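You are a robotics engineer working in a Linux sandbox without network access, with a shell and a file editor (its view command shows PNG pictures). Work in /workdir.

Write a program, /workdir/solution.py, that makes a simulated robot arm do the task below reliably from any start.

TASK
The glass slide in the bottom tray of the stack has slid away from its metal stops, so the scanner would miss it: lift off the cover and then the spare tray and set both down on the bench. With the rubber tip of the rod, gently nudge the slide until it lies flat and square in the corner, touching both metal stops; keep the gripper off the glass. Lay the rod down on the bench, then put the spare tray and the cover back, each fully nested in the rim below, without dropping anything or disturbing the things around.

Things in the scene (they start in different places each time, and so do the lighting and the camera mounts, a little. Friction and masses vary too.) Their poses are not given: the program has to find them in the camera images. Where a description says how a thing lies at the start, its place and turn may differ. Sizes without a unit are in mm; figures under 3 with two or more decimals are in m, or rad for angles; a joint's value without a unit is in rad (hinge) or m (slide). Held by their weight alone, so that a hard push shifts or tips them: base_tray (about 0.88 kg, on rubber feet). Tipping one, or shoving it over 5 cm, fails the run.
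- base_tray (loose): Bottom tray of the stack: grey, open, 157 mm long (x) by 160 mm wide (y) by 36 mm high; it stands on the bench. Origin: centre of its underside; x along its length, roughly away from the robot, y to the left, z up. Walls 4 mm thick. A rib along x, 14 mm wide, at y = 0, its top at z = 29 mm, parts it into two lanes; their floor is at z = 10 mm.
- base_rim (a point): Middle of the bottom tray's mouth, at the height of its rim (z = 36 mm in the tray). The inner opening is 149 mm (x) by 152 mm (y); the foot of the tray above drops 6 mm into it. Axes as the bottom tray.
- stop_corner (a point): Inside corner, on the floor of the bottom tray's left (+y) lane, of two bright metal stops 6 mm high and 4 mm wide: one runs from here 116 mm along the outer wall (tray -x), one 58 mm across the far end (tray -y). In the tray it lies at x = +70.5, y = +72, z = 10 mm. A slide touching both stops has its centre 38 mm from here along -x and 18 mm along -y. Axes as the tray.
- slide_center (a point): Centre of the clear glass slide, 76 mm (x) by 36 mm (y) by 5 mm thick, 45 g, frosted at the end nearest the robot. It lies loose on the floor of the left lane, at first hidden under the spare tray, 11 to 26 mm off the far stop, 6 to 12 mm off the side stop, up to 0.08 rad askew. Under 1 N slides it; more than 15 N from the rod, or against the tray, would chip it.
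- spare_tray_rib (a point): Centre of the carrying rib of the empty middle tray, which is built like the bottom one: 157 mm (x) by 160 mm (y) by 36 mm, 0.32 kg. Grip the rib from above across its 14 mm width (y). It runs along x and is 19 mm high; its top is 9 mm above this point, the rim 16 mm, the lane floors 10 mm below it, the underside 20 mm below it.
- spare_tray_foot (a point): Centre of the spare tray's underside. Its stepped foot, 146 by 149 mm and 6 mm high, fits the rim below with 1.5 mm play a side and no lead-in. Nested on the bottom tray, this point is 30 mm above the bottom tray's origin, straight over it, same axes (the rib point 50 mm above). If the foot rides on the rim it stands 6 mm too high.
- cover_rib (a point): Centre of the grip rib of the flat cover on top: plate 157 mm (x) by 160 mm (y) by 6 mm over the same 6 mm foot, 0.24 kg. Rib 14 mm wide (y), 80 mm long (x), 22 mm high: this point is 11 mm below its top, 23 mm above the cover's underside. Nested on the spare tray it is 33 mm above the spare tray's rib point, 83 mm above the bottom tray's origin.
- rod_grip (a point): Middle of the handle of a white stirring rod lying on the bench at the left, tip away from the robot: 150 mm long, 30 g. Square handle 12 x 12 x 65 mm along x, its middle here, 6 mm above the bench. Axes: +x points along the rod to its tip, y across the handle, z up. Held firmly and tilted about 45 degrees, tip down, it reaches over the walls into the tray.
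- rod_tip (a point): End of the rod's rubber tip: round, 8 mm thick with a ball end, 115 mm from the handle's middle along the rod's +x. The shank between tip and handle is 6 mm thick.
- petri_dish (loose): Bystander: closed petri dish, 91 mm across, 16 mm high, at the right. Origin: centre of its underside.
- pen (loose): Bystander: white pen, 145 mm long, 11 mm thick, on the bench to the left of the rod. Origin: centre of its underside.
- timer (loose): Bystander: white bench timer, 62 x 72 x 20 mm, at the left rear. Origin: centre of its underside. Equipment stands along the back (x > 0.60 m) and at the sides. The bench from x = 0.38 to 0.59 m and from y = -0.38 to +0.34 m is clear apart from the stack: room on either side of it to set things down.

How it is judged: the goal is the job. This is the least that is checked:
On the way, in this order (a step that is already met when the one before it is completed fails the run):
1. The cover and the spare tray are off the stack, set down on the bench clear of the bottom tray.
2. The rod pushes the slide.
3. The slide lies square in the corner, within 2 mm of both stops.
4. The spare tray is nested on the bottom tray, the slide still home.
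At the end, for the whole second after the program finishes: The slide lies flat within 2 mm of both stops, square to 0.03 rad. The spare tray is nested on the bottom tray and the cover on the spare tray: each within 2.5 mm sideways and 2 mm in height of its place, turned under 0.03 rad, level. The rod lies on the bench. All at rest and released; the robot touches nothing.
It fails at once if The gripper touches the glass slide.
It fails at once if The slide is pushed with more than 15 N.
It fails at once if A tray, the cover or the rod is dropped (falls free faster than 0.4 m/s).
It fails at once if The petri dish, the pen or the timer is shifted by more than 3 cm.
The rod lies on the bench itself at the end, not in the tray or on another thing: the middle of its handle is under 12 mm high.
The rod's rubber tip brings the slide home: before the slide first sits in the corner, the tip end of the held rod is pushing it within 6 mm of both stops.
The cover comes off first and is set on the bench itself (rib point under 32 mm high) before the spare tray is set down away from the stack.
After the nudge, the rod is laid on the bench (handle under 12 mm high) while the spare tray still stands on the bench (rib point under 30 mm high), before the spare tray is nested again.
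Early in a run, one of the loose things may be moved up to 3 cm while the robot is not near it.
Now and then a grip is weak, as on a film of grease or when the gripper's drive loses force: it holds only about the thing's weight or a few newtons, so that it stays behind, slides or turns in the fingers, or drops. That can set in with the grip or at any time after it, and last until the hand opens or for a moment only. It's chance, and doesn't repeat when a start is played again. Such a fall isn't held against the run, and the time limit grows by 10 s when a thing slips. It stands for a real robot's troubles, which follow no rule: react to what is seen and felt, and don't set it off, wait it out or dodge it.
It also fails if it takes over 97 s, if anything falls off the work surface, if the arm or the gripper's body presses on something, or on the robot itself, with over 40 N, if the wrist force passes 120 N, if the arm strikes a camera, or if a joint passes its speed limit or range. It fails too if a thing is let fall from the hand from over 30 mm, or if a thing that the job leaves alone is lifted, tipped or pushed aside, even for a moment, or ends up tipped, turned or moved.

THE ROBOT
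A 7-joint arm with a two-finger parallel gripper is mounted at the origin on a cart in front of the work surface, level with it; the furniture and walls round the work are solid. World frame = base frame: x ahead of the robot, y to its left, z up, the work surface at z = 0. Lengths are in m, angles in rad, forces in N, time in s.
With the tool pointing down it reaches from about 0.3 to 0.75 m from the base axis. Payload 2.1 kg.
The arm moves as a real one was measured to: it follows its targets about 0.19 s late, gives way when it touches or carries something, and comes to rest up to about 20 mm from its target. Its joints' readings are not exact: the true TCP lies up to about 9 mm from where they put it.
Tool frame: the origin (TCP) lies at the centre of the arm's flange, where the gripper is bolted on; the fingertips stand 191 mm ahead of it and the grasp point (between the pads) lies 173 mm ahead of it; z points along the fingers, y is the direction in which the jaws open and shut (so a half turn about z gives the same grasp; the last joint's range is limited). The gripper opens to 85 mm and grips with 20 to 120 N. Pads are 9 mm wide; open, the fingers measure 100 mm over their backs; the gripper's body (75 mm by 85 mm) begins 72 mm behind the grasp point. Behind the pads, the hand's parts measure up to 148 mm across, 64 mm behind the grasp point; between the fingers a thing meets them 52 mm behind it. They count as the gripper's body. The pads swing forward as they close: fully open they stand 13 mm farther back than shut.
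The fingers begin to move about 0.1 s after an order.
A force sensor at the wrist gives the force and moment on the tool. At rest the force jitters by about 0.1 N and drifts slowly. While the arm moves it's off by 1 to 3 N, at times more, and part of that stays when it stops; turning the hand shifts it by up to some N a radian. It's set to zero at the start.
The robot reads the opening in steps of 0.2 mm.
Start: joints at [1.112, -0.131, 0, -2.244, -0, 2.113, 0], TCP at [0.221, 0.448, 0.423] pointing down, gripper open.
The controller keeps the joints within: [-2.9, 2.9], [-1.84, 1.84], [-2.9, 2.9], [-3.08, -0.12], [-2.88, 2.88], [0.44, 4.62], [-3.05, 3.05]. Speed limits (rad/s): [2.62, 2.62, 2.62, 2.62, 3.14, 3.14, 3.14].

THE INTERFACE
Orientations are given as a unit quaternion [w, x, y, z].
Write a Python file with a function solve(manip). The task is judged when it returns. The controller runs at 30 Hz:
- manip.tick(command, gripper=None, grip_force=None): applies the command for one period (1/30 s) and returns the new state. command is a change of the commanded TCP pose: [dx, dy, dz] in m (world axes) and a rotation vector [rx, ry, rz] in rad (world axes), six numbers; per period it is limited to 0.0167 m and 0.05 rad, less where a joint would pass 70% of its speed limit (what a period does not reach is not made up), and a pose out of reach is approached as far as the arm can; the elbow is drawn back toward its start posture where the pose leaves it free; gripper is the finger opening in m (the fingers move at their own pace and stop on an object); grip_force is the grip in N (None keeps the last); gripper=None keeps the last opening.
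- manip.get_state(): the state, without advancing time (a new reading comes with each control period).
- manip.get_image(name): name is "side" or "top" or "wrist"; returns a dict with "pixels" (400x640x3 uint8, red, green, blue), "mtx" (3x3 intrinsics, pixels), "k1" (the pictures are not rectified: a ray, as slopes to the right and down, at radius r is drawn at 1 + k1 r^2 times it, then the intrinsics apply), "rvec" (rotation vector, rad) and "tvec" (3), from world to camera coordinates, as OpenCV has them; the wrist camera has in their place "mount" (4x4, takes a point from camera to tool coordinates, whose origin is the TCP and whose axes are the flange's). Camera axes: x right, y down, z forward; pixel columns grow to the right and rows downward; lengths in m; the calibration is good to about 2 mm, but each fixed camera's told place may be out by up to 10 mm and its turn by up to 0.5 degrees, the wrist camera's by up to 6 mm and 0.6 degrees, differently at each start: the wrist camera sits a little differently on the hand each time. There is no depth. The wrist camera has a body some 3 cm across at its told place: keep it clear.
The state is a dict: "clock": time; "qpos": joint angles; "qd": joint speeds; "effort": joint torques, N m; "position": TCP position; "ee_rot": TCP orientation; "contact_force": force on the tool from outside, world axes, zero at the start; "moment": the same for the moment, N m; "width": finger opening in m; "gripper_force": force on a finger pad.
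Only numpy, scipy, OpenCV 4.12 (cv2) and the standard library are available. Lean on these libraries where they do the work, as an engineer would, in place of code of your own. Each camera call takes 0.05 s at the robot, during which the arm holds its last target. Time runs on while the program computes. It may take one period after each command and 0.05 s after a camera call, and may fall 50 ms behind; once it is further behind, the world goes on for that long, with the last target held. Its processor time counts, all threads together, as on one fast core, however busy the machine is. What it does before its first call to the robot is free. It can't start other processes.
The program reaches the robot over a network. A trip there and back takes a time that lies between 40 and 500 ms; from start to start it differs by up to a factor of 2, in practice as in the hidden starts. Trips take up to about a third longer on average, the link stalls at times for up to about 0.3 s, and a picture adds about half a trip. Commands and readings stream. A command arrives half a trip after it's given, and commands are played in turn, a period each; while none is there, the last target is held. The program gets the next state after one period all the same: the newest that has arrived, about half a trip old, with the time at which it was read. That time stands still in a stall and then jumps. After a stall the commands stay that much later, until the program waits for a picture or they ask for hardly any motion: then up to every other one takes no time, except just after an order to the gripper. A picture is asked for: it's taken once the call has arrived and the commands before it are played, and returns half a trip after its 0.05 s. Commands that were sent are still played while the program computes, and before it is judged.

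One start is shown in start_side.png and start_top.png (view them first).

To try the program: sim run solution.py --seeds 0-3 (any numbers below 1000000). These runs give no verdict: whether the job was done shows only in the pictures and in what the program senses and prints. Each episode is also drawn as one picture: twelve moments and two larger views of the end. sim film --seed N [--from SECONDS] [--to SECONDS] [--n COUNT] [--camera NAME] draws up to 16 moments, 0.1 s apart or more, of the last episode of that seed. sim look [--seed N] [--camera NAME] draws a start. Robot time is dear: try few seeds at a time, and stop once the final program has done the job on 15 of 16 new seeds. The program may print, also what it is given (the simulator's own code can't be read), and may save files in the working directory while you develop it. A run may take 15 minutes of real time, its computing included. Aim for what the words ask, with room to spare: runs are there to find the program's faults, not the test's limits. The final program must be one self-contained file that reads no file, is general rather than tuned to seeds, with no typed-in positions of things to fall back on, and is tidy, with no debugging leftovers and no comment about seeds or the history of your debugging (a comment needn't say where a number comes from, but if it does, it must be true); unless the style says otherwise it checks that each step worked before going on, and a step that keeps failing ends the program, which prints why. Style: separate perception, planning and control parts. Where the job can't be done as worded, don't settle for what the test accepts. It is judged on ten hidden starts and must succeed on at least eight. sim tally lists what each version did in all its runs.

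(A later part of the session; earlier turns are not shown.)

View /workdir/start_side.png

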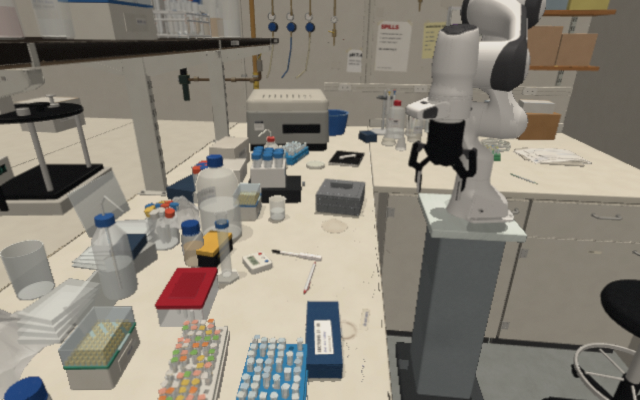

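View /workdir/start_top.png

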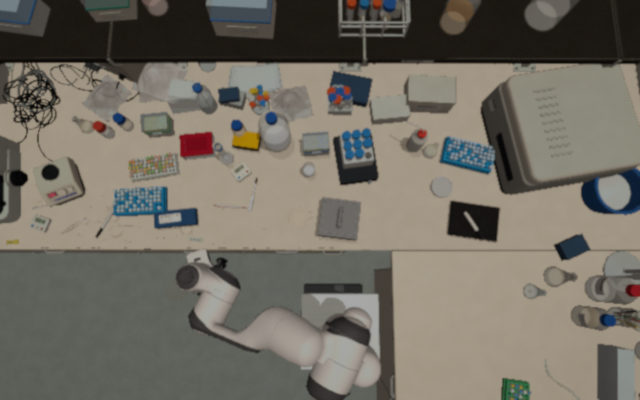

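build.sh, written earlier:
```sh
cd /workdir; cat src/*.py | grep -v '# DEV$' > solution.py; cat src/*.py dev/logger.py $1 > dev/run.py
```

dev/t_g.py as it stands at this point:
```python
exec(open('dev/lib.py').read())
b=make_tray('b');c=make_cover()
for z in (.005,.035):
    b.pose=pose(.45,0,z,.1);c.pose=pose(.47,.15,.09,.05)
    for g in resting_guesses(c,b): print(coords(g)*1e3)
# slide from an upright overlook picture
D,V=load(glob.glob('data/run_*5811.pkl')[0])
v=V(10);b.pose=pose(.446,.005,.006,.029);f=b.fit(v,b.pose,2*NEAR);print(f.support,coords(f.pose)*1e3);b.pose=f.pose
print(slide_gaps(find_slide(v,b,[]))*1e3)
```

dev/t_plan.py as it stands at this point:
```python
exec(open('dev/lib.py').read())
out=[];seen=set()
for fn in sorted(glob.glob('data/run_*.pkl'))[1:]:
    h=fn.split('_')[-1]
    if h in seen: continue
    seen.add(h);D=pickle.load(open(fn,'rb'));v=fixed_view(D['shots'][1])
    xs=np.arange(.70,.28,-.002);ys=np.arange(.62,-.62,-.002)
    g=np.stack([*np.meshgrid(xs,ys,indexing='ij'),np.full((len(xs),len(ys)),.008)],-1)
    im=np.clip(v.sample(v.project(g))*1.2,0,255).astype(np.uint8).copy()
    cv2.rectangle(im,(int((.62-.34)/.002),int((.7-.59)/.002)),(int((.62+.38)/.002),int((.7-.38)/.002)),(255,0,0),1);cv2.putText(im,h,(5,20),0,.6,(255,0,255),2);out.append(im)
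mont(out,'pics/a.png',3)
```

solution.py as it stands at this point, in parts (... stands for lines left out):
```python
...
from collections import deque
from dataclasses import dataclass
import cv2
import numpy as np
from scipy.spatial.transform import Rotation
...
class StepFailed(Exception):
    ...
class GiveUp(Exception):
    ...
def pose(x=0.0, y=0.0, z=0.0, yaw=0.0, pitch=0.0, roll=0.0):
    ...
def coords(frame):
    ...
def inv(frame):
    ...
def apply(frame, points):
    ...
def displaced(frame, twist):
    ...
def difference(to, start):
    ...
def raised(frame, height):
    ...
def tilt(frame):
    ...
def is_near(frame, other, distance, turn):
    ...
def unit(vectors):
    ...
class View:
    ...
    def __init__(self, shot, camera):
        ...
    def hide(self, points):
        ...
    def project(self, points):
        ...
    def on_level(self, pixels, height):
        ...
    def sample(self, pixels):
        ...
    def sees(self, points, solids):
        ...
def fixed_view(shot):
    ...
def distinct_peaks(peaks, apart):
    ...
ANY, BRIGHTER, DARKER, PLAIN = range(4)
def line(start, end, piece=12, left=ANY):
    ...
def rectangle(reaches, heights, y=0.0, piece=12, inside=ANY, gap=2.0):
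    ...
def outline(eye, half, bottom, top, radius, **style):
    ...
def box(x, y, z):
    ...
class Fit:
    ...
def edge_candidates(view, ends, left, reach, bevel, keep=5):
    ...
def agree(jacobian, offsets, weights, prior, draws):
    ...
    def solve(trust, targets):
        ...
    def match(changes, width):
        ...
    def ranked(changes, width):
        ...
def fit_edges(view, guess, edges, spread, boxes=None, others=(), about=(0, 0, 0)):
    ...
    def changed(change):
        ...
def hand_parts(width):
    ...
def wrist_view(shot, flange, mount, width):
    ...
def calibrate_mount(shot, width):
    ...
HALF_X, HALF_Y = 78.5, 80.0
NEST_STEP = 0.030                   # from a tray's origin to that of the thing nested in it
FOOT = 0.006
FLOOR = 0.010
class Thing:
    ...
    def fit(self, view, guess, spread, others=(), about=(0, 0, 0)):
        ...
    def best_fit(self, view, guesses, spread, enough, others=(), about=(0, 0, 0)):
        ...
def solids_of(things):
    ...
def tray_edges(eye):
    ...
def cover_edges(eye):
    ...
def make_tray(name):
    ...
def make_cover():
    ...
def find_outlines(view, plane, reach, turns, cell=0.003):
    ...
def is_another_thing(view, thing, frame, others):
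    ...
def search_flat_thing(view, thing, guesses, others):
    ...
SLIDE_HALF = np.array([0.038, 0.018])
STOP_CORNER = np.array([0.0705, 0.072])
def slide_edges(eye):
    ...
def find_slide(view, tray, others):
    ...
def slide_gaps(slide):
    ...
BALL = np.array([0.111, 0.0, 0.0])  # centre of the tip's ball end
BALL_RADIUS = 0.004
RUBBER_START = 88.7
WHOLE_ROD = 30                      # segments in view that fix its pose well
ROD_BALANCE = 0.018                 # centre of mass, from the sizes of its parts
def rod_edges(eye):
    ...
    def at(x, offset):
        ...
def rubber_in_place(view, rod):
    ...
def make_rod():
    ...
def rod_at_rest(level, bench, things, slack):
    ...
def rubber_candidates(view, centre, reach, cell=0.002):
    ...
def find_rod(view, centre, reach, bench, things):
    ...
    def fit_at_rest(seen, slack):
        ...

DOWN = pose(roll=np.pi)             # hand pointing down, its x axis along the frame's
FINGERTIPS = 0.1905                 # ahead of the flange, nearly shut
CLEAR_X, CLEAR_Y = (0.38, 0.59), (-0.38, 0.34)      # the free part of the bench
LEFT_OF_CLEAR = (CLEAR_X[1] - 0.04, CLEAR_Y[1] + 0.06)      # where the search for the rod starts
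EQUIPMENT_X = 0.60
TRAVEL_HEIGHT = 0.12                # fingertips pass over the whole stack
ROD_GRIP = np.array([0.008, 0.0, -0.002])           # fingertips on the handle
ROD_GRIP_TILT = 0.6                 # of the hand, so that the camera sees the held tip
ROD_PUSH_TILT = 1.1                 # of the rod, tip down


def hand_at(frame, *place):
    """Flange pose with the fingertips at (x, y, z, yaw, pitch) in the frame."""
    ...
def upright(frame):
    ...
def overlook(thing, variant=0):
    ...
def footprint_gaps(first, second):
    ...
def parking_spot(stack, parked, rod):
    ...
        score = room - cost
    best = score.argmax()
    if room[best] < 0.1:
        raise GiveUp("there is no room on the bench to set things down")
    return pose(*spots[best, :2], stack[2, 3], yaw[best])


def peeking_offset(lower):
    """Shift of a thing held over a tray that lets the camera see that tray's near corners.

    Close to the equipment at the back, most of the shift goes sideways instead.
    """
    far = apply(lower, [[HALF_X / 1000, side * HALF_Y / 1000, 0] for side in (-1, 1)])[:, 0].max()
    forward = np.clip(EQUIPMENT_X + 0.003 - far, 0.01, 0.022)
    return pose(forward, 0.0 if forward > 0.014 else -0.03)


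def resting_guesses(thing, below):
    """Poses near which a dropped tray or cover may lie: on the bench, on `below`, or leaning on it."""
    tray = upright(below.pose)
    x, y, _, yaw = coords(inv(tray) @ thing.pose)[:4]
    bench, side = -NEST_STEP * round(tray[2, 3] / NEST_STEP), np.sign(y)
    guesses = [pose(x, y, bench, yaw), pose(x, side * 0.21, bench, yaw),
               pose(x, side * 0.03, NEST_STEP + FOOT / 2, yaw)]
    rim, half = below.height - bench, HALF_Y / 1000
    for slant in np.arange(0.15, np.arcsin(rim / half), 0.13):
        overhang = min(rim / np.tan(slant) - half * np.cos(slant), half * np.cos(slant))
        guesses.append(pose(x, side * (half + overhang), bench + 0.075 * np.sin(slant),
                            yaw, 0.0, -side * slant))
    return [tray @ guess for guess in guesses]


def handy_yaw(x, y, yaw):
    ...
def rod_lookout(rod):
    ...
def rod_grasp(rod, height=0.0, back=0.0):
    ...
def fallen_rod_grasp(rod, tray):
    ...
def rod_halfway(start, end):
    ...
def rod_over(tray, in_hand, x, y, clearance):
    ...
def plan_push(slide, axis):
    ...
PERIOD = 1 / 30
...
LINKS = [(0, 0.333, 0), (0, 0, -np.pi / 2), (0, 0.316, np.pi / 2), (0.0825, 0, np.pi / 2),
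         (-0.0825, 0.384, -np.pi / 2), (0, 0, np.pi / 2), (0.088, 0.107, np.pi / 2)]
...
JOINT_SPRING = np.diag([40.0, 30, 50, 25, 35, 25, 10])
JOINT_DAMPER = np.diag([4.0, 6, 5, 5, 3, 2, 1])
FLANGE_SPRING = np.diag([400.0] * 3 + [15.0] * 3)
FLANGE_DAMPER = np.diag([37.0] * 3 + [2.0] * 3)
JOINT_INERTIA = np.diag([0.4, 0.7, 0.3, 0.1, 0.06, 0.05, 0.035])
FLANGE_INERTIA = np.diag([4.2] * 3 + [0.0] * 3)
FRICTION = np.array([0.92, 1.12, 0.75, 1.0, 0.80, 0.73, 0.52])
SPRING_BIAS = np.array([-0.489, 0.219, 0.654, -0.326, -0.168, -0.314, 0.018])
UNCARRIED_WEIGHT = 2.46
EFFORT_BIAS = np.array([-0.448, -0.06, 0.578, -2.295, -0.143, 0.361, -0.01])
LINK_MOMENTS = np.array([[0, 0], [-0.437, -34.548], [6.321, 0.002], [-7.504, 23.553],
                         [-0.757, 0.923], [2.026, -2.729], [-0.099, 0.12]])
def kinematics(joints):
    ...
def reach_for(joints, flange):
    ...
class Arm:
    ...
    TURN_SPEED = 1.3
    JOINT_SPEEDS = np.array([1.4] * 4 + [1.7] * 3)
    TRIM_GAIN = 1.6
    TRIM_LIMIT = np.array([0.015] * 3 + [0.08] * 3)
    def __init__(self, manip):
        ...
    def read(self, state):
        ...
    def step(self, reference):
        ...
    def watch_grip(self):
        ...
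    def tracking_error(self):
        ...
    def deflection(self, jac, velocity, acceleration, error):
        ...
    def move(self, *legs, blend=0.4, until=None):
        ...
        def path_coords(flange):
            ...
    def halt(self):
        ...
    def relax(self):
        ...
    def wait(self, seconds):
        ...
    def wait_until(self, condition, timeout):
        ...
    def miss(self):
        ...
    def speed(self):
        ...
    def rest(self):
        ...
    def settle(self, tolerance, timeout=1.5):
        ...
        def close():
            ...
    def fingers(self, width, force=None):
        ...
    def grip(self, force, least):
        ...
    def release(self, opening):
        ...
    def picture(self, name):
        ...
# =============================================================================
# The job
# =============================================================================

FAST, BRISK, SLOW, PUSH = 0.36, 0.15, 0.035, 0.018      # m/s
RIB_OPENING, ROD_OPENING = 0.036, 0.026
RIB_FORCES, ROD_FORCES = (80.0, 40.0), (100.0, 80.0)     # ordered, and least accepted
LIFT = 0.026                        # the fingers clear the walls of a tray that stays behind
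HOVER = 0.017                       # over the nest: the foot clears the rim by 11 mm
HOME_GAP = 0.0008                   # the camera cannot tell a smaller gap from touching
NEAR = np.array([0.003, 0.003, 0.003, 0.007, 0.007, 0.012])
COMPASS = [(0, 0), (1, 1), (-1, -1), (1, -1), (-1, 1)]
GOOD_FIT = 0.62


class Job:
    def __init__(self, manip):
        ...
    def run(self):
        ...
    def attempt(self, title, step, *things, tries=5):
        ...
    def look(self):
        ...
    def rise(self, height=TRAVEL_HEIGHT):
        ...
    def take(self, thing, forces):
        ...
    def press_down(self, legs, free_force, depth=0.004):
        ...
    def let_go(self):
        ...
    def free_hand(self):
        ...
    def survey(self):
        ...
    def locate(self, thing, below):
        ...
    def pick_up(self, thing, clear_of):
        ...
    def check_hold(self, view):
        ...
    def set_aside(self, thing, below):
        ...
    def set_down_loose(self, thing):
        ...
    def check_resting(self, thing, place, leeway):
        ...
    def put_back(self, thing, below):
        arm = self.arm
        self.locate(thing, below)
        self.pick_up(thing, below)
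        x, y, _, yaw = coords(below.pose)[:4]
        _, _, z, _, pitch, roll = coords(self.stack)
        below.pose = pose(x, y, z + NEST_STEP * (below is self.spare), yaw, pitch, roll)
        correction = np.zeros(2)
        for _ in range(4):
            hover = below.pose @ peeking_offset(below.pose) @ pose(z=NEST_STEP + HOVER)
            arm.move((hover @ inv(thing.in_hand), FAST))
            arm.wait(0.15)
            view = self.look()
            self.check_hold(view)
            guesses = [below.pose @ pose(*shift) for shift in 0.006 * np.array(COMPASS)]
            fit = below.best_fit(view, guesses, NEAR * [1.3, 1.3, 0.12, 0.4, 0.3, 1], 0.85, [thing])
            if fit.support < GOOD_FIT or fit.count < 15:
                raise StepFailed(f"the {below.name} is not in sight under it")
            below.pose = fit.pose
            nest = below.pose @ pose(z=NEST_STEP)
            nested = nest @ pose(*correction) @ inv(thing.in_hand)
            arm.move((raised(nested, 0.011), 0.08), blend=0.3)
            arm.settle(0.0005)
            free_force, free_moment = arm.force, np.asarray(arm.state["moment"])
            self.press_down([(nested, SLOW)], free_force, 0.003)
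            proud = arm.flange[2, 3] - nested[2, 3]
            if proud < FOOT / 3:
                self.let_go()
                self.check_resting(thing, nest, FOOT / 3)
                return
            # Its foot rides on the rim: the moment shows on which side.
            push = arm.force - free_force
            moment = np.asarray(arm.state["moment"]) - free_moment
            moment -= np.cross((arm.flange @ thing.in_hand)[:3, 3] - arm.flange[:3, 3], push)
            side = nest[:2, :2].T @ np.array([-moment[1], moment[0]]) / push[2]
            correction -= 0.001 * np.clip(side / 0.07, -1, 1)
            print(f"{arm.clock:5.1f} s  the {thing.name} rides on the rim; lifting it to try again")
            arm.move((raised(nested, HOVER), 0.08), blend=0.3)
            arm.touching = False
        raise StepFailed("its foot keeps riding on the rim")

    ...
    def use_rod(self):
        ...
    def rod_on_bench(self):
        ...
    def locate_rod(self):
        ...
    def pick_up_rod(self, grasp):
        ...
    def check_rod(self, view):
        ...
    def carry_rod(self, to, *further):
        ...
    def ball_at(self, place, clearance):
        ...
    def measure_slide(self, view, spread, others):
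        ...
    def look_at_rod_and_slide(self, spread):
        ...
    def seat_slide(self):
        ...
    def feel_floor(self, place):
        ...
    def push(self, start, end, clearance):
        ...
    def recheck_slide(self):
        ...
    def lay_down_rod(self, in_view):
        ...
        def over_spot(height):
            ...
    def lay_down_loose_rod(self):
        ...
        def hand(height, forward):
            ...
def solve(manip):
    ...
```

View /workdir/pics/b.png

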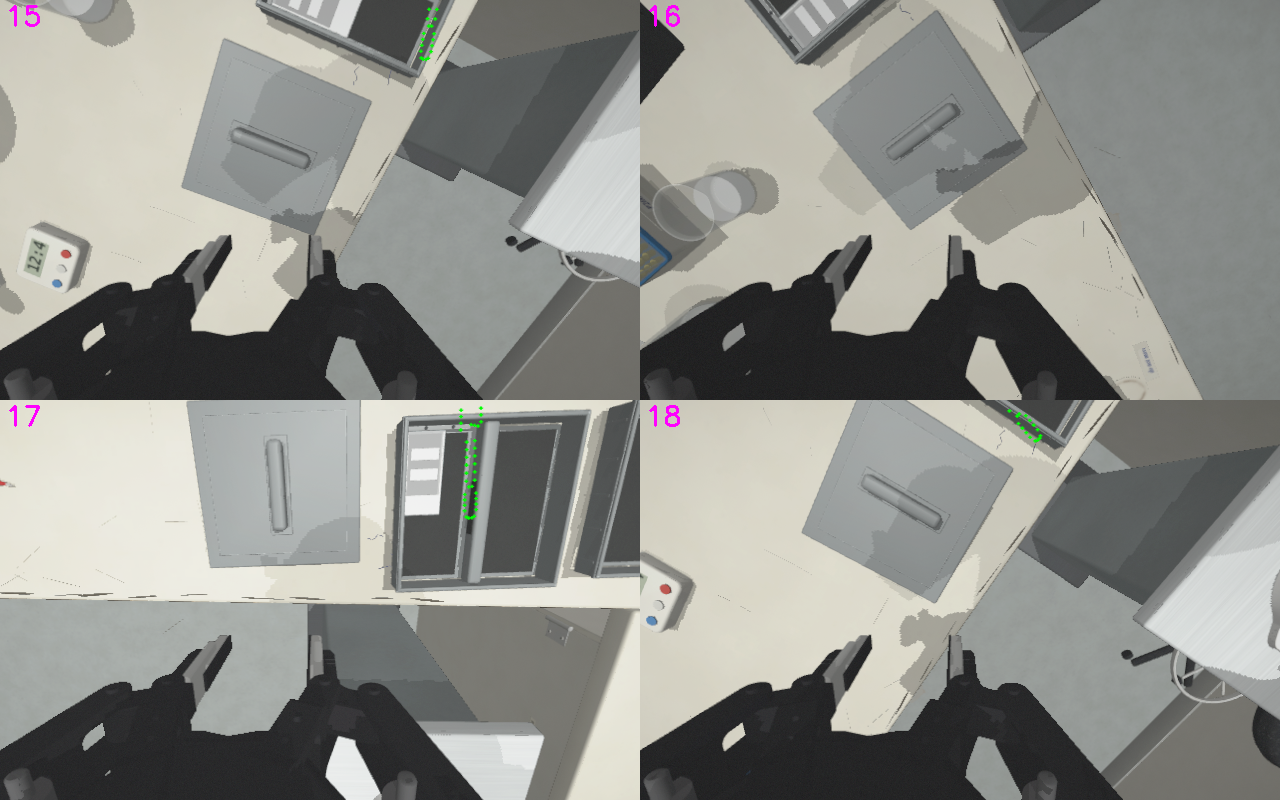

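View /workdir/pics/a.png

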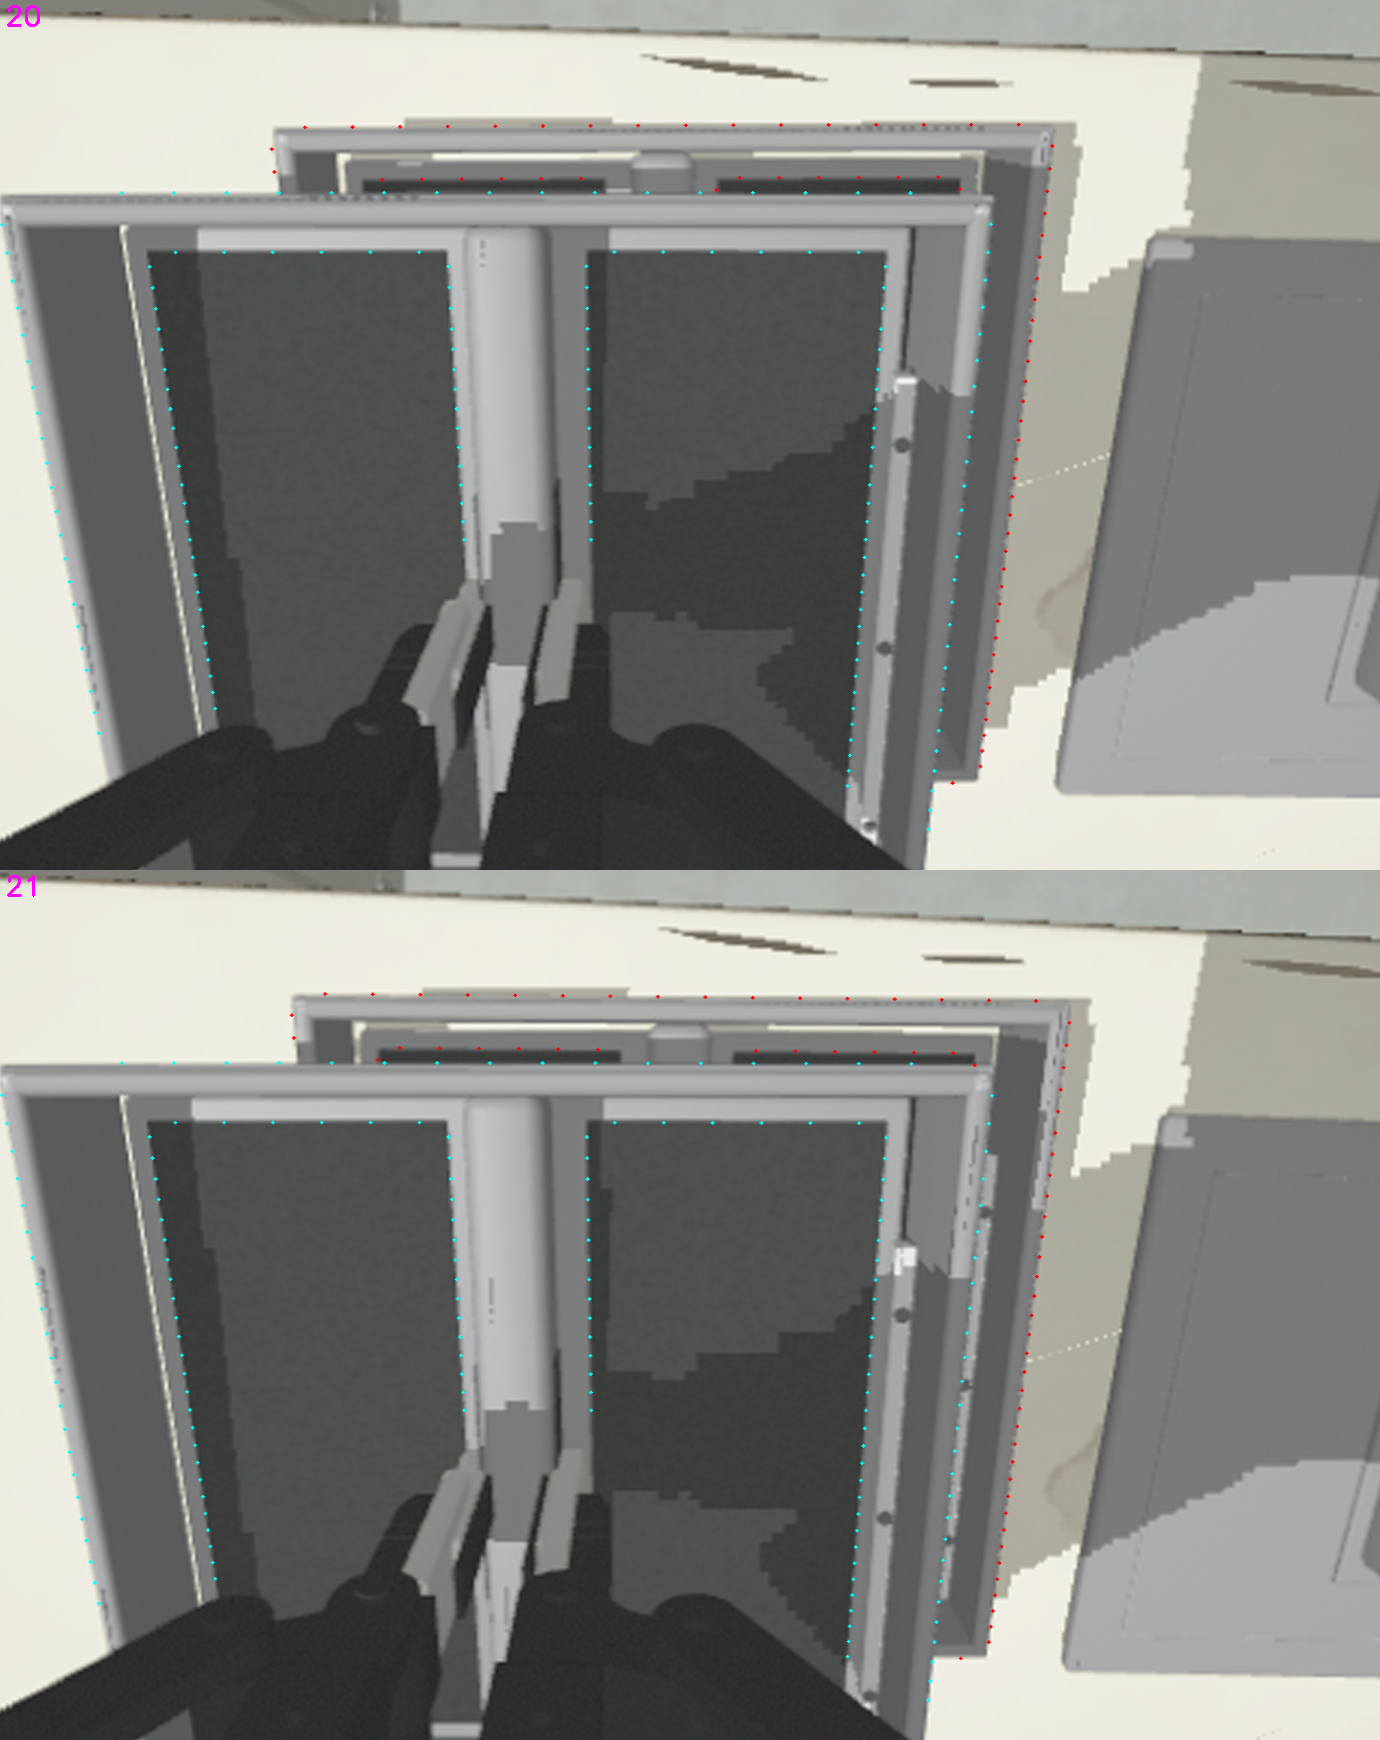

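```bash
cd /workdir && cat > dev/t_desc.py <<'E'
exec(open('dev/lib.py').read())
for fn in sorted(glob.glob('data/run_*.pkl'))[2:]:
    D=pickle.load(open(fn,'rb'));N=D['notes'];T=D['ticks'];ck=np.array([t['s']['clock'] for t in T])
    for i,(t,k,a) in enumerate(N):
        if a[0]!='nest': continue
        ts=[tt for tt,_,b in N[:i] if b[0]=='settle'][-1];j0=np.searchsorted(ck,ts);j1=np.searchsorted(ck,t)
        P=pose(z=.205);ref=(T[j0]['ref']@P)[:3,3];F=[kinematics(x['s']['qpos'])[0]@P for x in T[j0:j1]]
        d=np.array([f[:3,3]-ref for f in F])*1e3;yaw=np.array([difference(f,T[j0]['ref'])[5] for f in F])*1e3
        z=np.minimum.accumulate(d[:,2]);at=lambda h:[np.interp(h,-z,c) for c in (d[:,0],d[:,1],yaw)]
        print(fn[-8:-4],'proud %5.2f'%a[1],'start',np.array(at(0)),'at rim',np.array(at(4.5)),'in',np.array(at(7)),'maxF %.1f'%max(np.linalg.norm(np.array(x['s']['contact_force'])-T[j0]['s']['contact_force']) for x in T[j0:j1]))
E
python3 dev/t_desc.py
```

```text
7287 proud -0.12 start [-0.38  0.07  0.11] at rim [-0.05  0.11 -0.43] in [-0.2   0.12 -0.46] maxF 5.3
7287 proud -0.33 start [-0.32 -0.28 -0.18] at rim [-0.4  -0.3  -0.79] in [-0.44 -0.27 -1.  ] maxF 10.5
_533 proud -0.05 start [-0.11 -0.27 -1.06] at rim [-0.01  0.22 -0.5 ] in [-0.11  0.28 -0.56] maxF 15.0
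_533 proud -0.39 start [0.22 0.31 0.22] at rim [-0.51 -0.33 -0.99] in [-0.58 -0.36 -1.37] maxF 4.5
3245 proud -0.16 start [-0.25 -0.15  3.04] at rim [-0.37 -0.02 -0.67] in [-0.27  0.24 -0.6 ] maxF 1.3
3245 proud -0.19 start [-0.05 -0.37 -2.1 ] at rim [-0.09  0.16  0.32] in [-0.26 -0.12  0.37] maxF 6.9
8537 proud  2.89 start [-0.37 -0.24 -0.15] at rim [-0.31 -0.25  0.27] in [-0.16 -0.25  0.4 ] maxF 7.1
8537 proud -0.21 start [ 0.08  0.11 -0.06] at rim [-0.45  0.17 -0.67] in [-0.7   0.19 -0.7 ] maxF 4.7
8537 proud -0.34 start [ 0.19 -0.05 -0.19] at rim [-0.41 -0.31 -0.57] in [-0.73 -0.37 -0.46] maxF 13.6
5250 proud -0.19 start [ 0.06 -0.43  1.52] at rim [ 0.1  -0.26  1.27] in [-0.11 -0.25  1.23] maxF 14.3
5250 proud -0.38 start [-0.17  0.02 -0.62] at rim [-0.32  0.05 -0.53] in [-0.48  0.12 -0.39] maxF 3.3
3845 proud -0.08 start [-0.18  0.04  2.19] at rim [-0.04 -0.21  0.64] in [-0.19 -0.13  0.74] maxF 1.5
3845 proud -0.58 start [-0.16  0.45  0.68] at rim [-0.04 -0.22 -1.53] in [-0.22 -0.15 -1.66] maxF 8.6
6_17 proud -0.46 start [ 0.03 -0.27  2.65] at rim [-0.03 -0.56 -1.18] in [-0.16 -0.3  -0.81] maxF 2.9
6_17 proud -0.58 start [ 0.   -0.22 -0.3 ] at rim [-0.45 -0.08 -0.09] in [-0.45 -0.06 -0.  ] maxF 14.1
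9102 proud  0.06 start [0.08 0.22 1.37] at rim [-0.29 -0.08  0.64] in [-0.42 -0.05  0.66] maxF 11.4
9102 proud  0.13 start [ 0.03 -0.32  0.21] at rim [-0.35 -0.48 -0.15] in [-0.48 -0.47 -0.22] maxF 2.4
7716 proud -0.44 start [-0.17  0.    1.1 ] at rim [-0.81 -0.58  0.65] in [-0.88 -0.54  0.63] maxF 7.4
7716 proud -0.48 start [ 0.12 -0.2  -0.29] at rim [-0.72 -0.34 -0.54] in [-1.   -0.32 -0.49] maxF 13.1
6259 proud -0.06 start [-0.41  0.28  1.31] at rim [-0.81 -0.03  0.96] in [-0.77 -0.16  0.89] maxF 1.9
6259 proud  0.79 start [-0.18  0.02 -0.72] at rim [-0.55 -0.26 -0.96] in [-0.6  -0.32 -1.  ] maxF 6.1
8159 proud -0.13 start [-0.25 -0.67 -1.81] at rim [-0.32  0.01 -0.41] in [-0.17  0.   -0.06] maxF 4.4
8159 proud -0.25 start [-0.29 -0.09  0.45] at rim [-0.43 -0.45 -0.44] in [-0.47 -0.41 -0.62] maxF 11.7
1331 proud -0.58 start [-0.22 -0.02 -0.23] at rim [-0.11  0.04  0.32] in [-0.17  0.04  0.59] maxF 3.1
1331 proud -0.25 start [-0.19 -0.04 -0.97] at rim [-0.57 -0.57 -0.13] in [-0.63 -0.57 -0.03] maxF 3.7
7223 proud -0.62 start [-0.06 -0.05  0.11] at rim [-0.07  0.18 -0.1 ] in [-0.16  0.01 -0.46] maxF 6.9
7223 proud -0.62 start [-0.27 -0.14 -1.31] at rim [-0.27 -0.05  0.02] in [-0.58 -0.01  0.1 ] maxF 21.4
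8383 proud -0.49 start [-0.04 -0.36  0.17] at rim [-0.06 -0.58 -1.69] in [-0.27 -0.63 -2.02] maxF 7.7
8383 proud -0.68 start [-0.27 -0.32 -1.13] at rim [-0.29 -0.28 -1.7 ] in [-0.34 -0.26 -1.88] maxF 3.1
6572 proud -0.31 start [-0.26 -0.17 -1.04] at rim [ 0.14 -0.06  0.14] in [ 0.03 -0.16  0.29] maxF 11.0
6572 proud  0.03 start [-0.21 -0.21 -0.71] at rim [-0.57 -0.24 -1.72] in [-0.48 -0.17 -1.86] maxF 3.6
3845 proud -0.66 start [-0.27 -0.14 -0.83] at rim [-0.51  0.18  0.15] in [-0.56  0.05  0.39] maxF 15.1
3845 proud -0.42 start [ 0.03 -0.19 -0.98] at rim [-0.55 -0.28 -1.35] in [-0.6  -0.27 -1.46] maxF 11.8
9504 proud -1.13 start [0.07 0.08 0.41] at rim [ 0.12 -0.56 -0.74] in [-0.05 -0.31 -0.31] maxF 24.8
9504 proud  0.77 start [ 0.25 -0.17 -1.27] at rim [-0.51 -0.23 -1.37] in [-0.51 -0.18 -1.34] maxF 6.3
9504 proud -2.56 start [-0.44  0.16 -0.73] at rim [-0.65  0.13 -0.82] in [-0.72  0.16 -0.82] maxF 13.7
7287 proud -0.08 start [ 0.19 -0.28  0.25] at rim [-0.89  0.32 -0.09] in [-1.11  0.31 -0.04] maxF 21.2
7287 proud -0.39 start [ 0.05 -0.35 -0.56] at rim [-0.39 -0.49 -1.22] in [-0.54 -0.38 -1.55] maxF 1.8
_540 proud  2.17 start [0.38 0.07 1.48] at rim [-0.37 -0.18  0.44] in [-0.4  -0.12  0.26] maxF 19.5
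_540 proud -0.48 start [-0.13 -0.52 -2.57] at rim [-0.35 -0.29 -1.17] in [-0.01 -0.14 -0.17] maxF 10.1
_540 proud -0.51 start [ 0.4  -0.5  -0.32] at rim [-0.02 -0.3  -0.36] in [-0.13 -0.3  -0.61] maxF 21.9
4176 proud  4.17 start [-0.42 -0.07  0.55] at rim [ 0.16 -0.31 -0.02] in [ 2.05 -0.37 -0.04] maxF 7.4
4176 proud -0.22 start [ 0.03 -0.2  -0.64] at rim [-0.58 -0.18 -0.23] in [-0.32 -0.2  -0.15] maxF 8.1
4176 proud  1.40 start [ 0.12 -0.15 -1.49] at rim [-0.57 -0.56 -0.76] in [-0.42 -0.54 -0.98] maxF 7.5
```

```bash
cd /workdir && python3 - <<'E'
p='/workdir/src/c_plan.py';s=open(p).read()
old=s[s.index('def peeking_offset'):s.index('def resting_guesses')]
s=s.replace(old,'''def peeking_pose(lower):
    """Pose of a thing held over a tray that lets the camera see that tray's near corners.

    Close to the equipment at the back it is held less far forward, and higher.
    """
    far = apply(lower, [[HALF_X / 1000, side * HALF_Y / 1000, 0] for side in (-1, 1)])[:, 0].max()
    room = EQUIPMENT_X - far
    return lower @ pose(np.clip(room, 0.015, 0.022), 0.0, NEST_STEP + HOVER + 0.015 * (room < 0.015))


''')
s=s.replace("ROD_GRIP = ","""LIFT = 0.026                        # the fingers clear the walls of a tray that stays behind
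HOVER = 0.017                       # over the nest: the foot clears the rim by 11 mm
ROD_GRIP = """,1)
open(p,'w').write(s)
p='/workdir/src/e_job.py';s=open(p).read()
s=s.replace('''LIFT = 0.026                        # the fingers clear the walls of a tray that stays behind
HOVER = 0.017                       # over the nest: the foot clears the rim by 11 mm
''','')
s=s.replace('''            hover = below.pose @ peeking_offset(below.pose) @ pose(z=NEST_STEP + HOVER)
            arm.move((hover @ inv(thing.in_hand), FAST))
''','''            arm.move((peeking_pose(below.pose) @ inv(thing.in_hand), FAST))
''')
s=s.replace("correction = np.zeros(2)","correction = np.array([0.0004, 0.0])    # on its way down the hand drifts back this far")
open(p,'w').write(s)
E
sh dev/build.sh; sed -n '/^# The job/,$p' solution.py
```

```text
# The job
# =============================================================================

FAST, BRISK, SLOW, PUSH = 0.36, 0.15, 0.035, 0.018      # m/s
RIB_OPENING, ROD_OPENING = 0.036, 0.026
RIB_FORCES, ROD_FORCES = (80.0, 40.0), (100.0, 80.0)     # ordered, and least accepted
HOME_GAP = 0.0008                   # the camera cannot tell a smaller gap from touching
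NEAR = np.array([0.003, 0.003, 0.003, 0.007, 0.007, 0.012])
COMPASS = [(0, 0), (1, 1), (-1, -1), (1, -1), (-1, 1)]
GOOD_FIT = 0.62


class Job:
    def __init__(self, manip):
        self.arm = Arm(manip)
        self.base, self.spare = make_tray("bottom tray"), make_tray("spare tray")
        self.cover, self.rod = make_cover(), make_rod()
        self.mount = None
        self.held = None
        self.spots = {}             # where each thing goes on the bench
        self.stack = None           # the bottom tray's pose as found with the hand upright
        self.slide = None           # in the bottom tray
        self.slide_home = False
        self.failures = 0           # of the step under way

    def run(self):
        self.attempt("find the stack", self.survey)
        self.attempt("set the cover aside", self.set_aside, self.cover, self.spare)
        self.attempt("set the spare tray aside", self.set_aside, self.spare, self.base)
        self.attempt("nudge the slide home and lay the rod down", self.use_rod)
        self.attempt("nest the spare tray", self.put_back, self.spare, self.base)
        self.attempt("nest the cover", self.put_back, self.cover, self.spare)
        self.arm.move(*self.rise())
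        self.arm.rest()

    def attempt(self, title, step, *things, tries=5):
        for self.failures in range(tries):
            try:
                step(*things)
                print(f"{self.arm.clock:5.1f} s  done: {title}")
                return
            except StepFailed as trouble:
                reason = str(trouble)
                print(f"{self.arm.clock:5.1f} s  trouble while trying to {title}: {reason}")
                self.free_hand()
        raise GiveUp(f"could not {title} in {tries} tries: {reason}")

    # ---- shared moves -------------------------------------------------------

    def look(self):
        self.arm.wait(0.07)
        shot, flange = self.arm.picture("wrist")
        view = wrist_view(shot, flange, self.mount, self.arm.width)
        if self.held is not None:
            self.held.pose = flange @ self.held.in_hand
        return view

    def rise(self, height=TRAVEL_HEIGHT):
        """The leg that takes the working point straight up to this height."""
        lack = height - (self.arm.reference @ self.arm.point)[2, 3]
        return [(raised(self.arm.reference, max(lack, 0.0)), 0.25)]

    def take(self, thing, forces):
        """Close the fingers on a thing and let the arm go where the grip draws it."""
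        arm = self.arm
        arm.touching = True
        arm.grip(*forces)
        arm.relax()
        self.held, thing.in_hand, arm.load = thing, inv(arm.flange) @ thing.pose, thing.weight

    def press_down(self, legs, free_force, depth=0.004):
        """Follow the legs, whose last ends at the expected surface, on down until it is felt."""
        arm = self.arm
        arm.touching = True
        *approach, (surface, speed) = legs
        arm.move(*approach, (raised(surface, -depth), speed))
        for _ in range(4):
            arm.rest()
            if (arm.force[2] - free_force[2]) / (1.5 + arm.load / 3) - arm.miss()[2] / 0.004 > 1:
                return
            arm.move((raised(arm.reference, -0.004), SLOW), blend=0.2)
        raise StepFailed("no surface was felt under it")

    def let_go(self):
        arm, thing = self.arm, self.held
        arm.relax()
        arm.release(ROD_OPENING if thing is self.rod else RIB_OPENING)
        thing.pose = arm.flange @ thing.in_hand
        self.held, arm.point, arm.touching = None, pose(z=FINGERTIPS), False

    def free_hand(self):
        """After trouble: put down what is still held, and mark it to be searched for."""
        arm, thing = self.arm, self.held
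        arm.least_grip = 0.0
        if thing is not None and arm.held_width is not None:
            try:
                arm.halt()
                self.lay_down_loose_rod() if thing is self.rod else self.set_down_loose(thing)
            except StepFailed as trouble:
                print(f"{arm.clock:5.1f} s  while putting it down: {trouble}")
        if thing is not None:
            thing.pose, thing.lost = arm.flange @ thing.in_hand, True
        arm.held_width = None
        arm.halt()
        if self.mount is not None:
            arm.release(ROD_OPENING)
        self.held, arm.point, arm.touching = None, pose(z=FINGERTIPS), False

    # ---- trays and cover ----------------------------------------------------

    def survey(self):
        arm = self.arm
        shot, flange = arm.picture("wrist")
        mount = calibrate_mount(shot, arm.width)
        rod = find_rod(wrist_view(shot, flange, mount, arm.width), LEFT_OF_CLEAR, 0.18, 0.0, [])
        if rod.support > GOOD_FIT and rod.count >= WHOLE_ROD:
            self.rod.pose = upright(rod.pose)
        top = pose(np.mean(CLEAR_X), np.mean(CLEAR_Y), 2 * NEST_STEP + self.cover.height)
        outlines = find_outlines(fixed_view(arm.picture("top")[0]), top, (0.085, 0.22),
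                                 np.arange(-0.4, 0.41, 0.08), cell=0.004)
        score, lid = outlines[0] if outlines else (0.0, None)
        if score < 0.45:
            raise StepFailed("the top camera shows no stack on the bench")
        self.cover.pose = lid @ pose(z=-self.cover.height)
        self.mount = mount

    def locate(self, thing, below):
        """Go and look at a tray or the cover from above, and update its pose."""
        self.arm.fingers(RIB_OPENING + 0.02)
        self.arm.move(*self.rise(), (overlook(thing, self.failures), FAST))
        view = self.look()
        fit = Fit(None, 0.0, 0)
        if below.pose is not None:
            fit = thing.fit(view, thing.pose, NEAR * ([1.5, 1.5, 2, 4, 4, 2] if thing.lost else 1))
        if fit.support < (0.85 if thing.lost else 0.78):
            if thing.lost:
                found = search_flat_thing(view, thing, resting_guesses(thing, below), [below])
            else:
                guesses = [upright(thing.pose) @ pose(y=aside) for aside in (0.0, -0.1, 0.1)]
                found = search_flat_thing(view, thing, guesses, [])
            fit = max(fit, found, key=lambda option: option.support)
        if fit.support < GOOD_FIT:
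            thing.lost = below.pose is not None
            raise StepFailed(f"the {thing.name} is not in sight")
        thing.pose = fit.pose

    def pick_up(self, thing, clear_of):
        """Grip the rib and lift the thing until it can pass over the tray `clear_of`."""
        arm = self.arm
        arm.fingers(RIB_OPENING)
        arm.move((hand_at(thing.pose, 0, 0, 0.055), 0.25), (hand_at(thing.pose, 0, 0, thing.pinch), 0.1))
        arm.settle(0.002, 0.8)
        self.take(thing, RIB_FORCES)
        thing.lost = False
        x, y, z, yaw = coords(thing.pose)[:4]
        carried = thing.pose.copy() if tilt(thing.pose) < 0.03 else pose(x, y, z, yaw)
        carried[2, 3] = max(z + 0.013, clear_of.pose[2, 3] + NEST_STEP + LIFT)
        arm.move((raised(arm.reference, 0.008), 0.06), (carried @ inv(thing.in_hand), BRISK), blend=0.3)
        arm.touching = False
        if self.check_hold(self.look()):
            raise StepFailed("it is sliding in the fingers")

    def check_hold(self, view):
        """Measure the held tray's or cover's pose in the hand; True if it has slipped."""
        thing, grip = self.held, pose(z=0.021)
        spread = np.array([0.002, 0.0015, 0.002, 0.006, 0.008, 0.007])
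        fit = thing.fit(view, thing.pose, spread, about=grip[:3, 3])
        for pitch in (0.0, 0.15, -0.15, 0.3, -0.3):
            if fit.support > 0.7:
                break
            other = thing.fit(view, thing.pose @ grip @ pose(pitch=pitch) @ inv(grip),
                              spread * [3, 1, 3, 2, 6, 2], about=grip[:3, 3])
            if other.support > fit.support + 0.12:
                fit = other
        if fit.support < 0.55:
            raise StepFailed("it is not in the fingers as it was gripped")
        change = coords(inv(thing.pose @ grip) @ fit.pose @ grip)
        thing.pose, thing.in_hand = fit.pose, inv(view.flange) @ fit.pose
        return abs(change[0]) > 0.008 or abs(change[2]) > 0.005 or abs(change[4]) > 0.07

    def set_aside(self, thing, below):
        arm = self.arm
        self.locate(thing, below)
        if thing.name not in self.spots:    # it has not been off the stack yet
            below.pose = thing.pose @ pose(z=-NEST_STEP)
            self.base.pose = self.stack = below.pose @ pose(z=-NEST_STEP * (below is self.spare))
            parked = None if thing is self.cover else self.cover.pose
            self.spots[thing.name] = parking_spot(self.stack, parked, self.rod.pose)
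        spot = self.spots[thing.name]
        self.pick_up(thing, below)
        down = spot @ inv(thing.in_hand)
        height = arm.reference[2, 3] - down[2, 3]
        self.press_down([(raised(down, height), FAST), (raised(down, 0.01), BRISK), (down, SLOW)], arm.force)
        self.let_go()
        self.check_resting(thing, spot, 0.008)

    def set_down_loose(self, thing):
        """Lower a badly held tray or cover where it is, unless that is on the stack's edge."""
        arm = self.arm
        here = arm.reference @ thing.in_hand
        if 0.05 < np.linalg.norm(here[:2, 3] - self.base.pose[:2, 3]) < 0.19 and here[2, 3] > 0.03:
            arm.move((pose(*(self.spots[thing.name] - here)[:2, 3]) @ arm.reference, FAST))
        arm.touching = True
        arm.move((raised(arm.reference, -here[2, 3] - 0.02), 0.05), blend=0.2,
                 until=lambda: arm.miss()[2] < -0.004 - 0.05 * arm.lag * PERIOD)
        arm.relax()

    def check_resting(self, thing, place, leeway):
        """Confirm that a thing just let go lies level at the height of `place`."""
        fit = thing.fit(self.look(), thing.pose, [0.002, 0.002, 0.003, 0.02, 0.02, 0.01])
        offset = coords(inv(place) @ fit.pose)
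        thing.pose = fit.pose
        if fit.support < GOOD_FIT or abs(offset[2]) > leeway or np.abs(offset[4:]).max() > 0.01 + 4 * leeway:
            thing.lost = True
            raise StepFailed("it does not lie level in its place")

    def put_back(self, thing, below):
        arm = self.arm
        self.locate(thing, below)
        self.pick_up(thing, below)
        x, y, _, yaw = coords(below.pose)[:4]
        _, _, z, _, pitch, roll = coords(self.stack)
        below.pose = pose(x, y, z + NEST_STEP * (below is self.spare), yaw, pitch, roll)
        correction = np.array([0.0004, 0.0])    # on its way down the hand drifts back this far
        for _ in range(4):
            arm.move((peeking_pose(below.pose) @ inv(thing.in_hand), FAST))
            arm.wait(0.15)
            view = self.look()
            self.check_hold(view)
            guesses = [below.pose @ pose(*shift) for shift in 0.006 * np.array(COMPASS)]
            fit = below.best_fit(view, guesses, NEAR * [1.3, 1.3, 0.12, 0.4, 0.3, 1], 0.85, [thing])
            if fit.support < GOOD_FIT or fit.count < 15:
                raise StepFailed(f"the {below.name} is not in sight under it")
            below.pose = fit.pose
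            nest = below.pose @ pose(z=NEST_STEP)
            nested = nest @ pose(*correction) @ inv(thing.in_hand)
            arm.move((raised(nested, 0.011), 0.08), blend=0.3)
            arm.settle(0.0005)
            free_force, free_moment = arm.force, np.asarray(arm.state["moment"])
            self.press_down([(nested, SLOW)], free_force, 0.003)
            proud = arm.flange[2, 3] - nested[2, 3]
            if proud < FOOT / 3:
                self.let_go()
                self.check_resting(thing, nest, FOOT / 3)
                return
            # Its foot rides on the rim: the moment shows on which side.
            push = arm.force - free_force
            moment = np.asarray(arm.state["moment"]) - free_moment
            moment -= np.cross((arm.flange @ thing.in_hand)[:3, 3] - arm.flange[:3, 3], push)
            side = nest[:2, :2].T @ np.array([-moment[1], moment[0]]) / push[2]
            correction -= 0.001 * np.clip(side / 0.07, -1, 1)
            print(f"{arm.clock:5.1f} s  the {thing.name} rides on the rim; lifting it to try again")
            arm.move((raised(nested, HOVER), 0.08), blend=0.3)
            arm.touching = False
        raise StepFailed("its foot keeps riding on the rim")

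    # ---- rod and slide ------------------------------------------------------

    def use_rod(self):
        rod = self.rod
        self.locate_rod()
        spot = self.spots.setdefault(rod.name, upright(rod.pose))
        if not (self.rod_on_bench() and (self.slide_home or is_near(rod.pose, spot, 0.05, 0.4))):
            self.pick_up_rod(fallen_rod_grasp(rod.pose, self.base.pose))
            self.lay_down_rod(in_view=False)
            self.locate_rod()
            if not self.rod_on_bench():
                raise StepFailed("the rod does not lie on the bench")
        if self.slide_home:         # the rod got away on its way back
            self.recheck_slide()
            return
        rod.pose = upright(rod.pose)
        self.pick_up_rod(rod_grasp(rod.pose))
        self.check_rod(self.look())
        self.seat_slide()
        self.lay_down_rod(in_view=True)

    def rod_on_bench(self):
        height = self.rod.pose[2, 3] - self.spots[self.rod.name][2, 3]
        return height < 0.007 and tilt(self.rod.pose) < 0.06

    def locate_rod(self):
        """Look for the rod: from close by where the usual grasp suits, else from high up."""
        arm, rod = self.arm, self.rod
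        arm.fingers(ROD_OPENING + 0.02)
        if rod.pose is None:
            rod.pose, rod.lost = pose(*LEFT_OF_CLEAR) @ pose(*-BALL), True
        bench, legs = self.stack[2, 3], self.rise()
        for _ in range(4):
            x, y, _, yaw = coords(rod.pose)[:4]
            expected = pose(x, y, bench + rod.height, yaw)
            arm.move(*legs, (rod_lookout(rod.pose) if rod.lost else rod_grasp(expected, 0.07, 0.03), FAST))
            centre = apply(rod.pose, BALL * (0.5 if rod.lost else 0.8))[:2]
            fit = find_rod(self.look(), centre, 0.22 if rod.lost else 0.08, bench,
                           [self.cover, self.spare, self.base])
            if fit.support < GOOD_FIT:
                # The next look is from another side, over the way that the rod is carried.
                if rod.lost and rod.name in self.spots:
                    centre = (centre + self.spots[rod.name][:2, 3] + self.stack[:2, 3]) / 3
                rod.pose, rod.lost = pose(*centre, 0.0, yaw - rod.lost) @ pose(*-BALL / 2), True
                raise StepFailed("the rod is not in sight")
            seen_well = not rod.lost and is_near(fit.pose, expected, 0.025, 0.15)
            rod.pose, rod.lost, legs = fit.pose, rod.lost and fit.count < WHOLE_ROD, []
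            astray = not is_near(rod.pose, self.spots.get(rod.name, rod.pose), 0.05, 0.4)
            if seen_well or (astray and not rod.lost):
                return
        raise StepFailed("the rod is not seen well enough")

    def pick_up_rod(self, grasp):
        arm, rod = self.arm, self.rod
        arm.fingers(ROD_OPENING)
        arm.move((raised(grasp, 0.05), 0.25), (raised(grasp, 0.02), BRISK), (grasp, 0.06))
        arm.settle(0.0012, 1.0)
        rod.lost = True             # for as long as the fingers may have shifted it
        self.take(rod, ROD_FORCES)
        rod.lost = False
        arm.move((raised(arm.reference, 0.05), BRISK), blend=0.3)
        arm.touching, arm.point = False, pose(*apply(rod.in_hand, BALL))

    def check_rod(self, view):
        """Measure the rod's pose between the fingers, which must be much as it was."""
        rod = self.rod
        fit = rod.fit(view, rod.pose, [0.0015, 0.0008, 0.0008, 0.002, 0.015, 0.008], about=ROD_GRIP)
        if fit.support < 0.35 or not rubber_in_place(view, fit.pose):
            raise StepFailed("the rod has moved in the fingers")
        rod.pose, rod.in_hand = fit.pose, inv(view.flange) @ fit.pose

    def carry_rod(self, to, *further):
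        in_hand, up = self.rod.in_hand, self.rise(0.068)[0]
        halfway = rod_halfway(up[0] @ in_hand, to @ in_hand) @ inv(in_hand)
        self.arm.move(up, (halfway, FAST), (to, FAST), *further)

    def ball_at(self, place, clearance):
        return rod_over(self.base.pose, self.rod.in_hand, *place, clearance)

    def measure_slide(self, view, spread, others):
        """Update the poses of the bottom tray and of the slide in it."""
        fit = self.base.fit(view, self.base.pose, spread, others)
        if fit.support < GOOD_FIT:
            fit = search_flat_thing(view, self.base, [upright(self.base.pose)], [])
        if fit.support < GOOD_FIT:
            raise StepFailed("the bottom tray is not in sight")
        self.base.pose = fit.pose
        self.slide = find_slide(view, self.base, others)

    def look_at_rod_and_slide(self, spread):
        view = self.look()
        self.check_rod(view)
        self.measure_slide(view, spread, [self.rod])

    def seat_slide(self):
        arm = self.arm
        self.carry_rod(self.ball_at((-0.035, 0.02), 0.05))
        arm.wait(0.1)
        self.look_at_rod_and_slide(NEAR * [2, 2, 1.3, 1.3, 1.3, 1.3])
        floor, gaps, idle_pushes = None, slide_gaps(self.slide), 0
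        for _ in range(5):
            axis = int(floor is None or gaps[1] > (HOME_GAP if gaps[0] < HOME_GAP else 0.002))
            start, end = plan_push(self.slide, axis)
            if floor is None:
                arm.move((self.ball_at(start, 0.035), BRISK), (self.ball_at(start, 0.009), 0.1))
                floor = self.feel_floor(start)
            else:
                here = apply(inv(self.base.pose) @ arm.reference @ self.rod.in_hand, BALL)[:2]
                corner = np.minimum(here, start)        # round the slide's near right corner
                arm.move((self.ball_at(corner, floor + 0.004), 0.08),
                         (self.ball_at(start, floor + 0.002), 0.08), blend=0.3)
            self.push(start, end, floor + 0.0012)
            self.look_at_rod_and_slide(NEAR / 2)
            gaps = slide_gaps(self.slide)
            idle_pushes += gaps[axis] > 0.003
            if gaps.max() < HOME_GAP or idle_pushes == 2:
                break
        self.slide_home = gaps.max() < 2 * HOME_GAP
        if not self.slide_home:
            raise StepFailed("the slide does not come to lie against both stops")

    def feel_floor(self, place):
        """Touch the lane's floor with the tip; returns its height over what the camera made it."""
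        arm = self.arm
        arm.settle(0.0015, 0.8)
        arm.touching, free = True, arm.force[2]
        if not arm.move((self.ball_at(place, -0.006), 0.014), blend=0.2,
                        until=lambda: arm.force[2] - free > 1.0):
            arm.rest()
            if arm.force[2] - free < 1.0:
                raise StepFailed("the tip did not feel the floor of the lane")
        ball = apply(inv(self.base.pose) @ arm.flange @ self.rod.in_hand, BALL)
        floor = ball[2] - FLOOR - BALL_RADIUS
        if floor > 0.004:
            raise StepFailed("the tip met something above the floor of the lane")
        return floor

    def push(self, start, end, clearance):
        arm = self.arm
        arm.move((self.ball_at(start, clearance), 0.05), blend=0.2)
        arm.wait(0.15)
        arm.touching = False
        arm.settle(0.001, 0.8)
        arm.touching, free = True, arm.force
        arm.move((self.ball_at(end, clearance), PUSH), blend=0.25,
                 until=lambda: np.linalg.norm(arm.force - free) > 4.0)
        arm.rest()
        axis = np.abs(end - start).argmax()
        arm.move((self.ball_at(end - 0.011 * np.eye(2)[axis], clearance + 0.001), 0.05), blend=0.25)
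        arm.touching = False

    def recheck_slide(self):
        """Make sure that a falling rod has not knocked the slide out of its corner."""
        self.arm.move(*self.rise(), (overlook(self.base), FAST))
        self.measure_slide(self.look(), 2 * NEAR, [])
        self.slide_home = slide_gaps(self.slide).max() < 2 * HOME_GAP
        if not self.slide_home:
            raise StepFailed("the slide has left its corner")

    def lay_down_rod(self, in_view):
        """Lay the rod on its spot; the camera watches it if the grasp has its tip in view."""
        arm, rod = self.arm, self.rod

        def over_spot(height):
            return raised(self.spots[rod.name], height) @ inv(rod.in_hand)

        if in_view:
            self.carry_rod(over_spot(0.06), (over_spot(0.02), BRISK))
            self.check_rod(self.look())
        else:
            arm.move(*self.rise(0.07), (over_spot(0.06), FAST), (over_spot(0.02), BRISK))
            arm.rest()
        self.press_down([(over_spot(0.008), 0.08), (over_spot(0.0), SLOW)], arm.force, 0.003)
        self.let_go()
        if in_view:
            self.check_rod(self.look())
            if not self.rod_on_bench():
                raise StepFailed("the rod does not lie on the bench")

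    def lay_down_loose_rod(self):
        """Lay the rod back on its spot even if it hangs or swings in the fingers."""
        arm, spot = self.arm, self.spots[self.rod.name]
        length = BALL[0] - ROD_GRIP[0]

        def hand(height, forward):
            return spot @ pose(forward, 0.0, height) @ inv(self.rod.in_hand)

        arm.point, arm.touching = pose(z=FINGERTIPS), True
        fingertips = (arm.reference @ arm.point)[:3, 3]
        legs = []
        if np.linalg.norm(fingertips[:2] - spot[:2, 3]) > 0.06:
            legs, fingertips[2] = [*self.rise(0.16), (hand(0.16, 0.4 * length), FAST)], 0.16
        steepest = np.arcsin(np.clip((fingertips[2] - spot[2, 3]) / length, 0.0, 0.98))
        arc = [(hand(length * np.sin(a) + 0.002, length * (1 - np.cos(a)) / 2), 0.12)
               for a in np.linspace(steepest, 0, 5)]
        arm.move(*legs, arc[0])
        arm.fingers(0.0, 20.0)      # lightly, so that the bench can turn it
        arm.held_width = None
        arm.move(*arc[1:])
        arm.rest()


def solve(manip):
    try:
        Job(manip).run()
    except GiveUp as reason:
        print(f"Stopped: {reason}")
```

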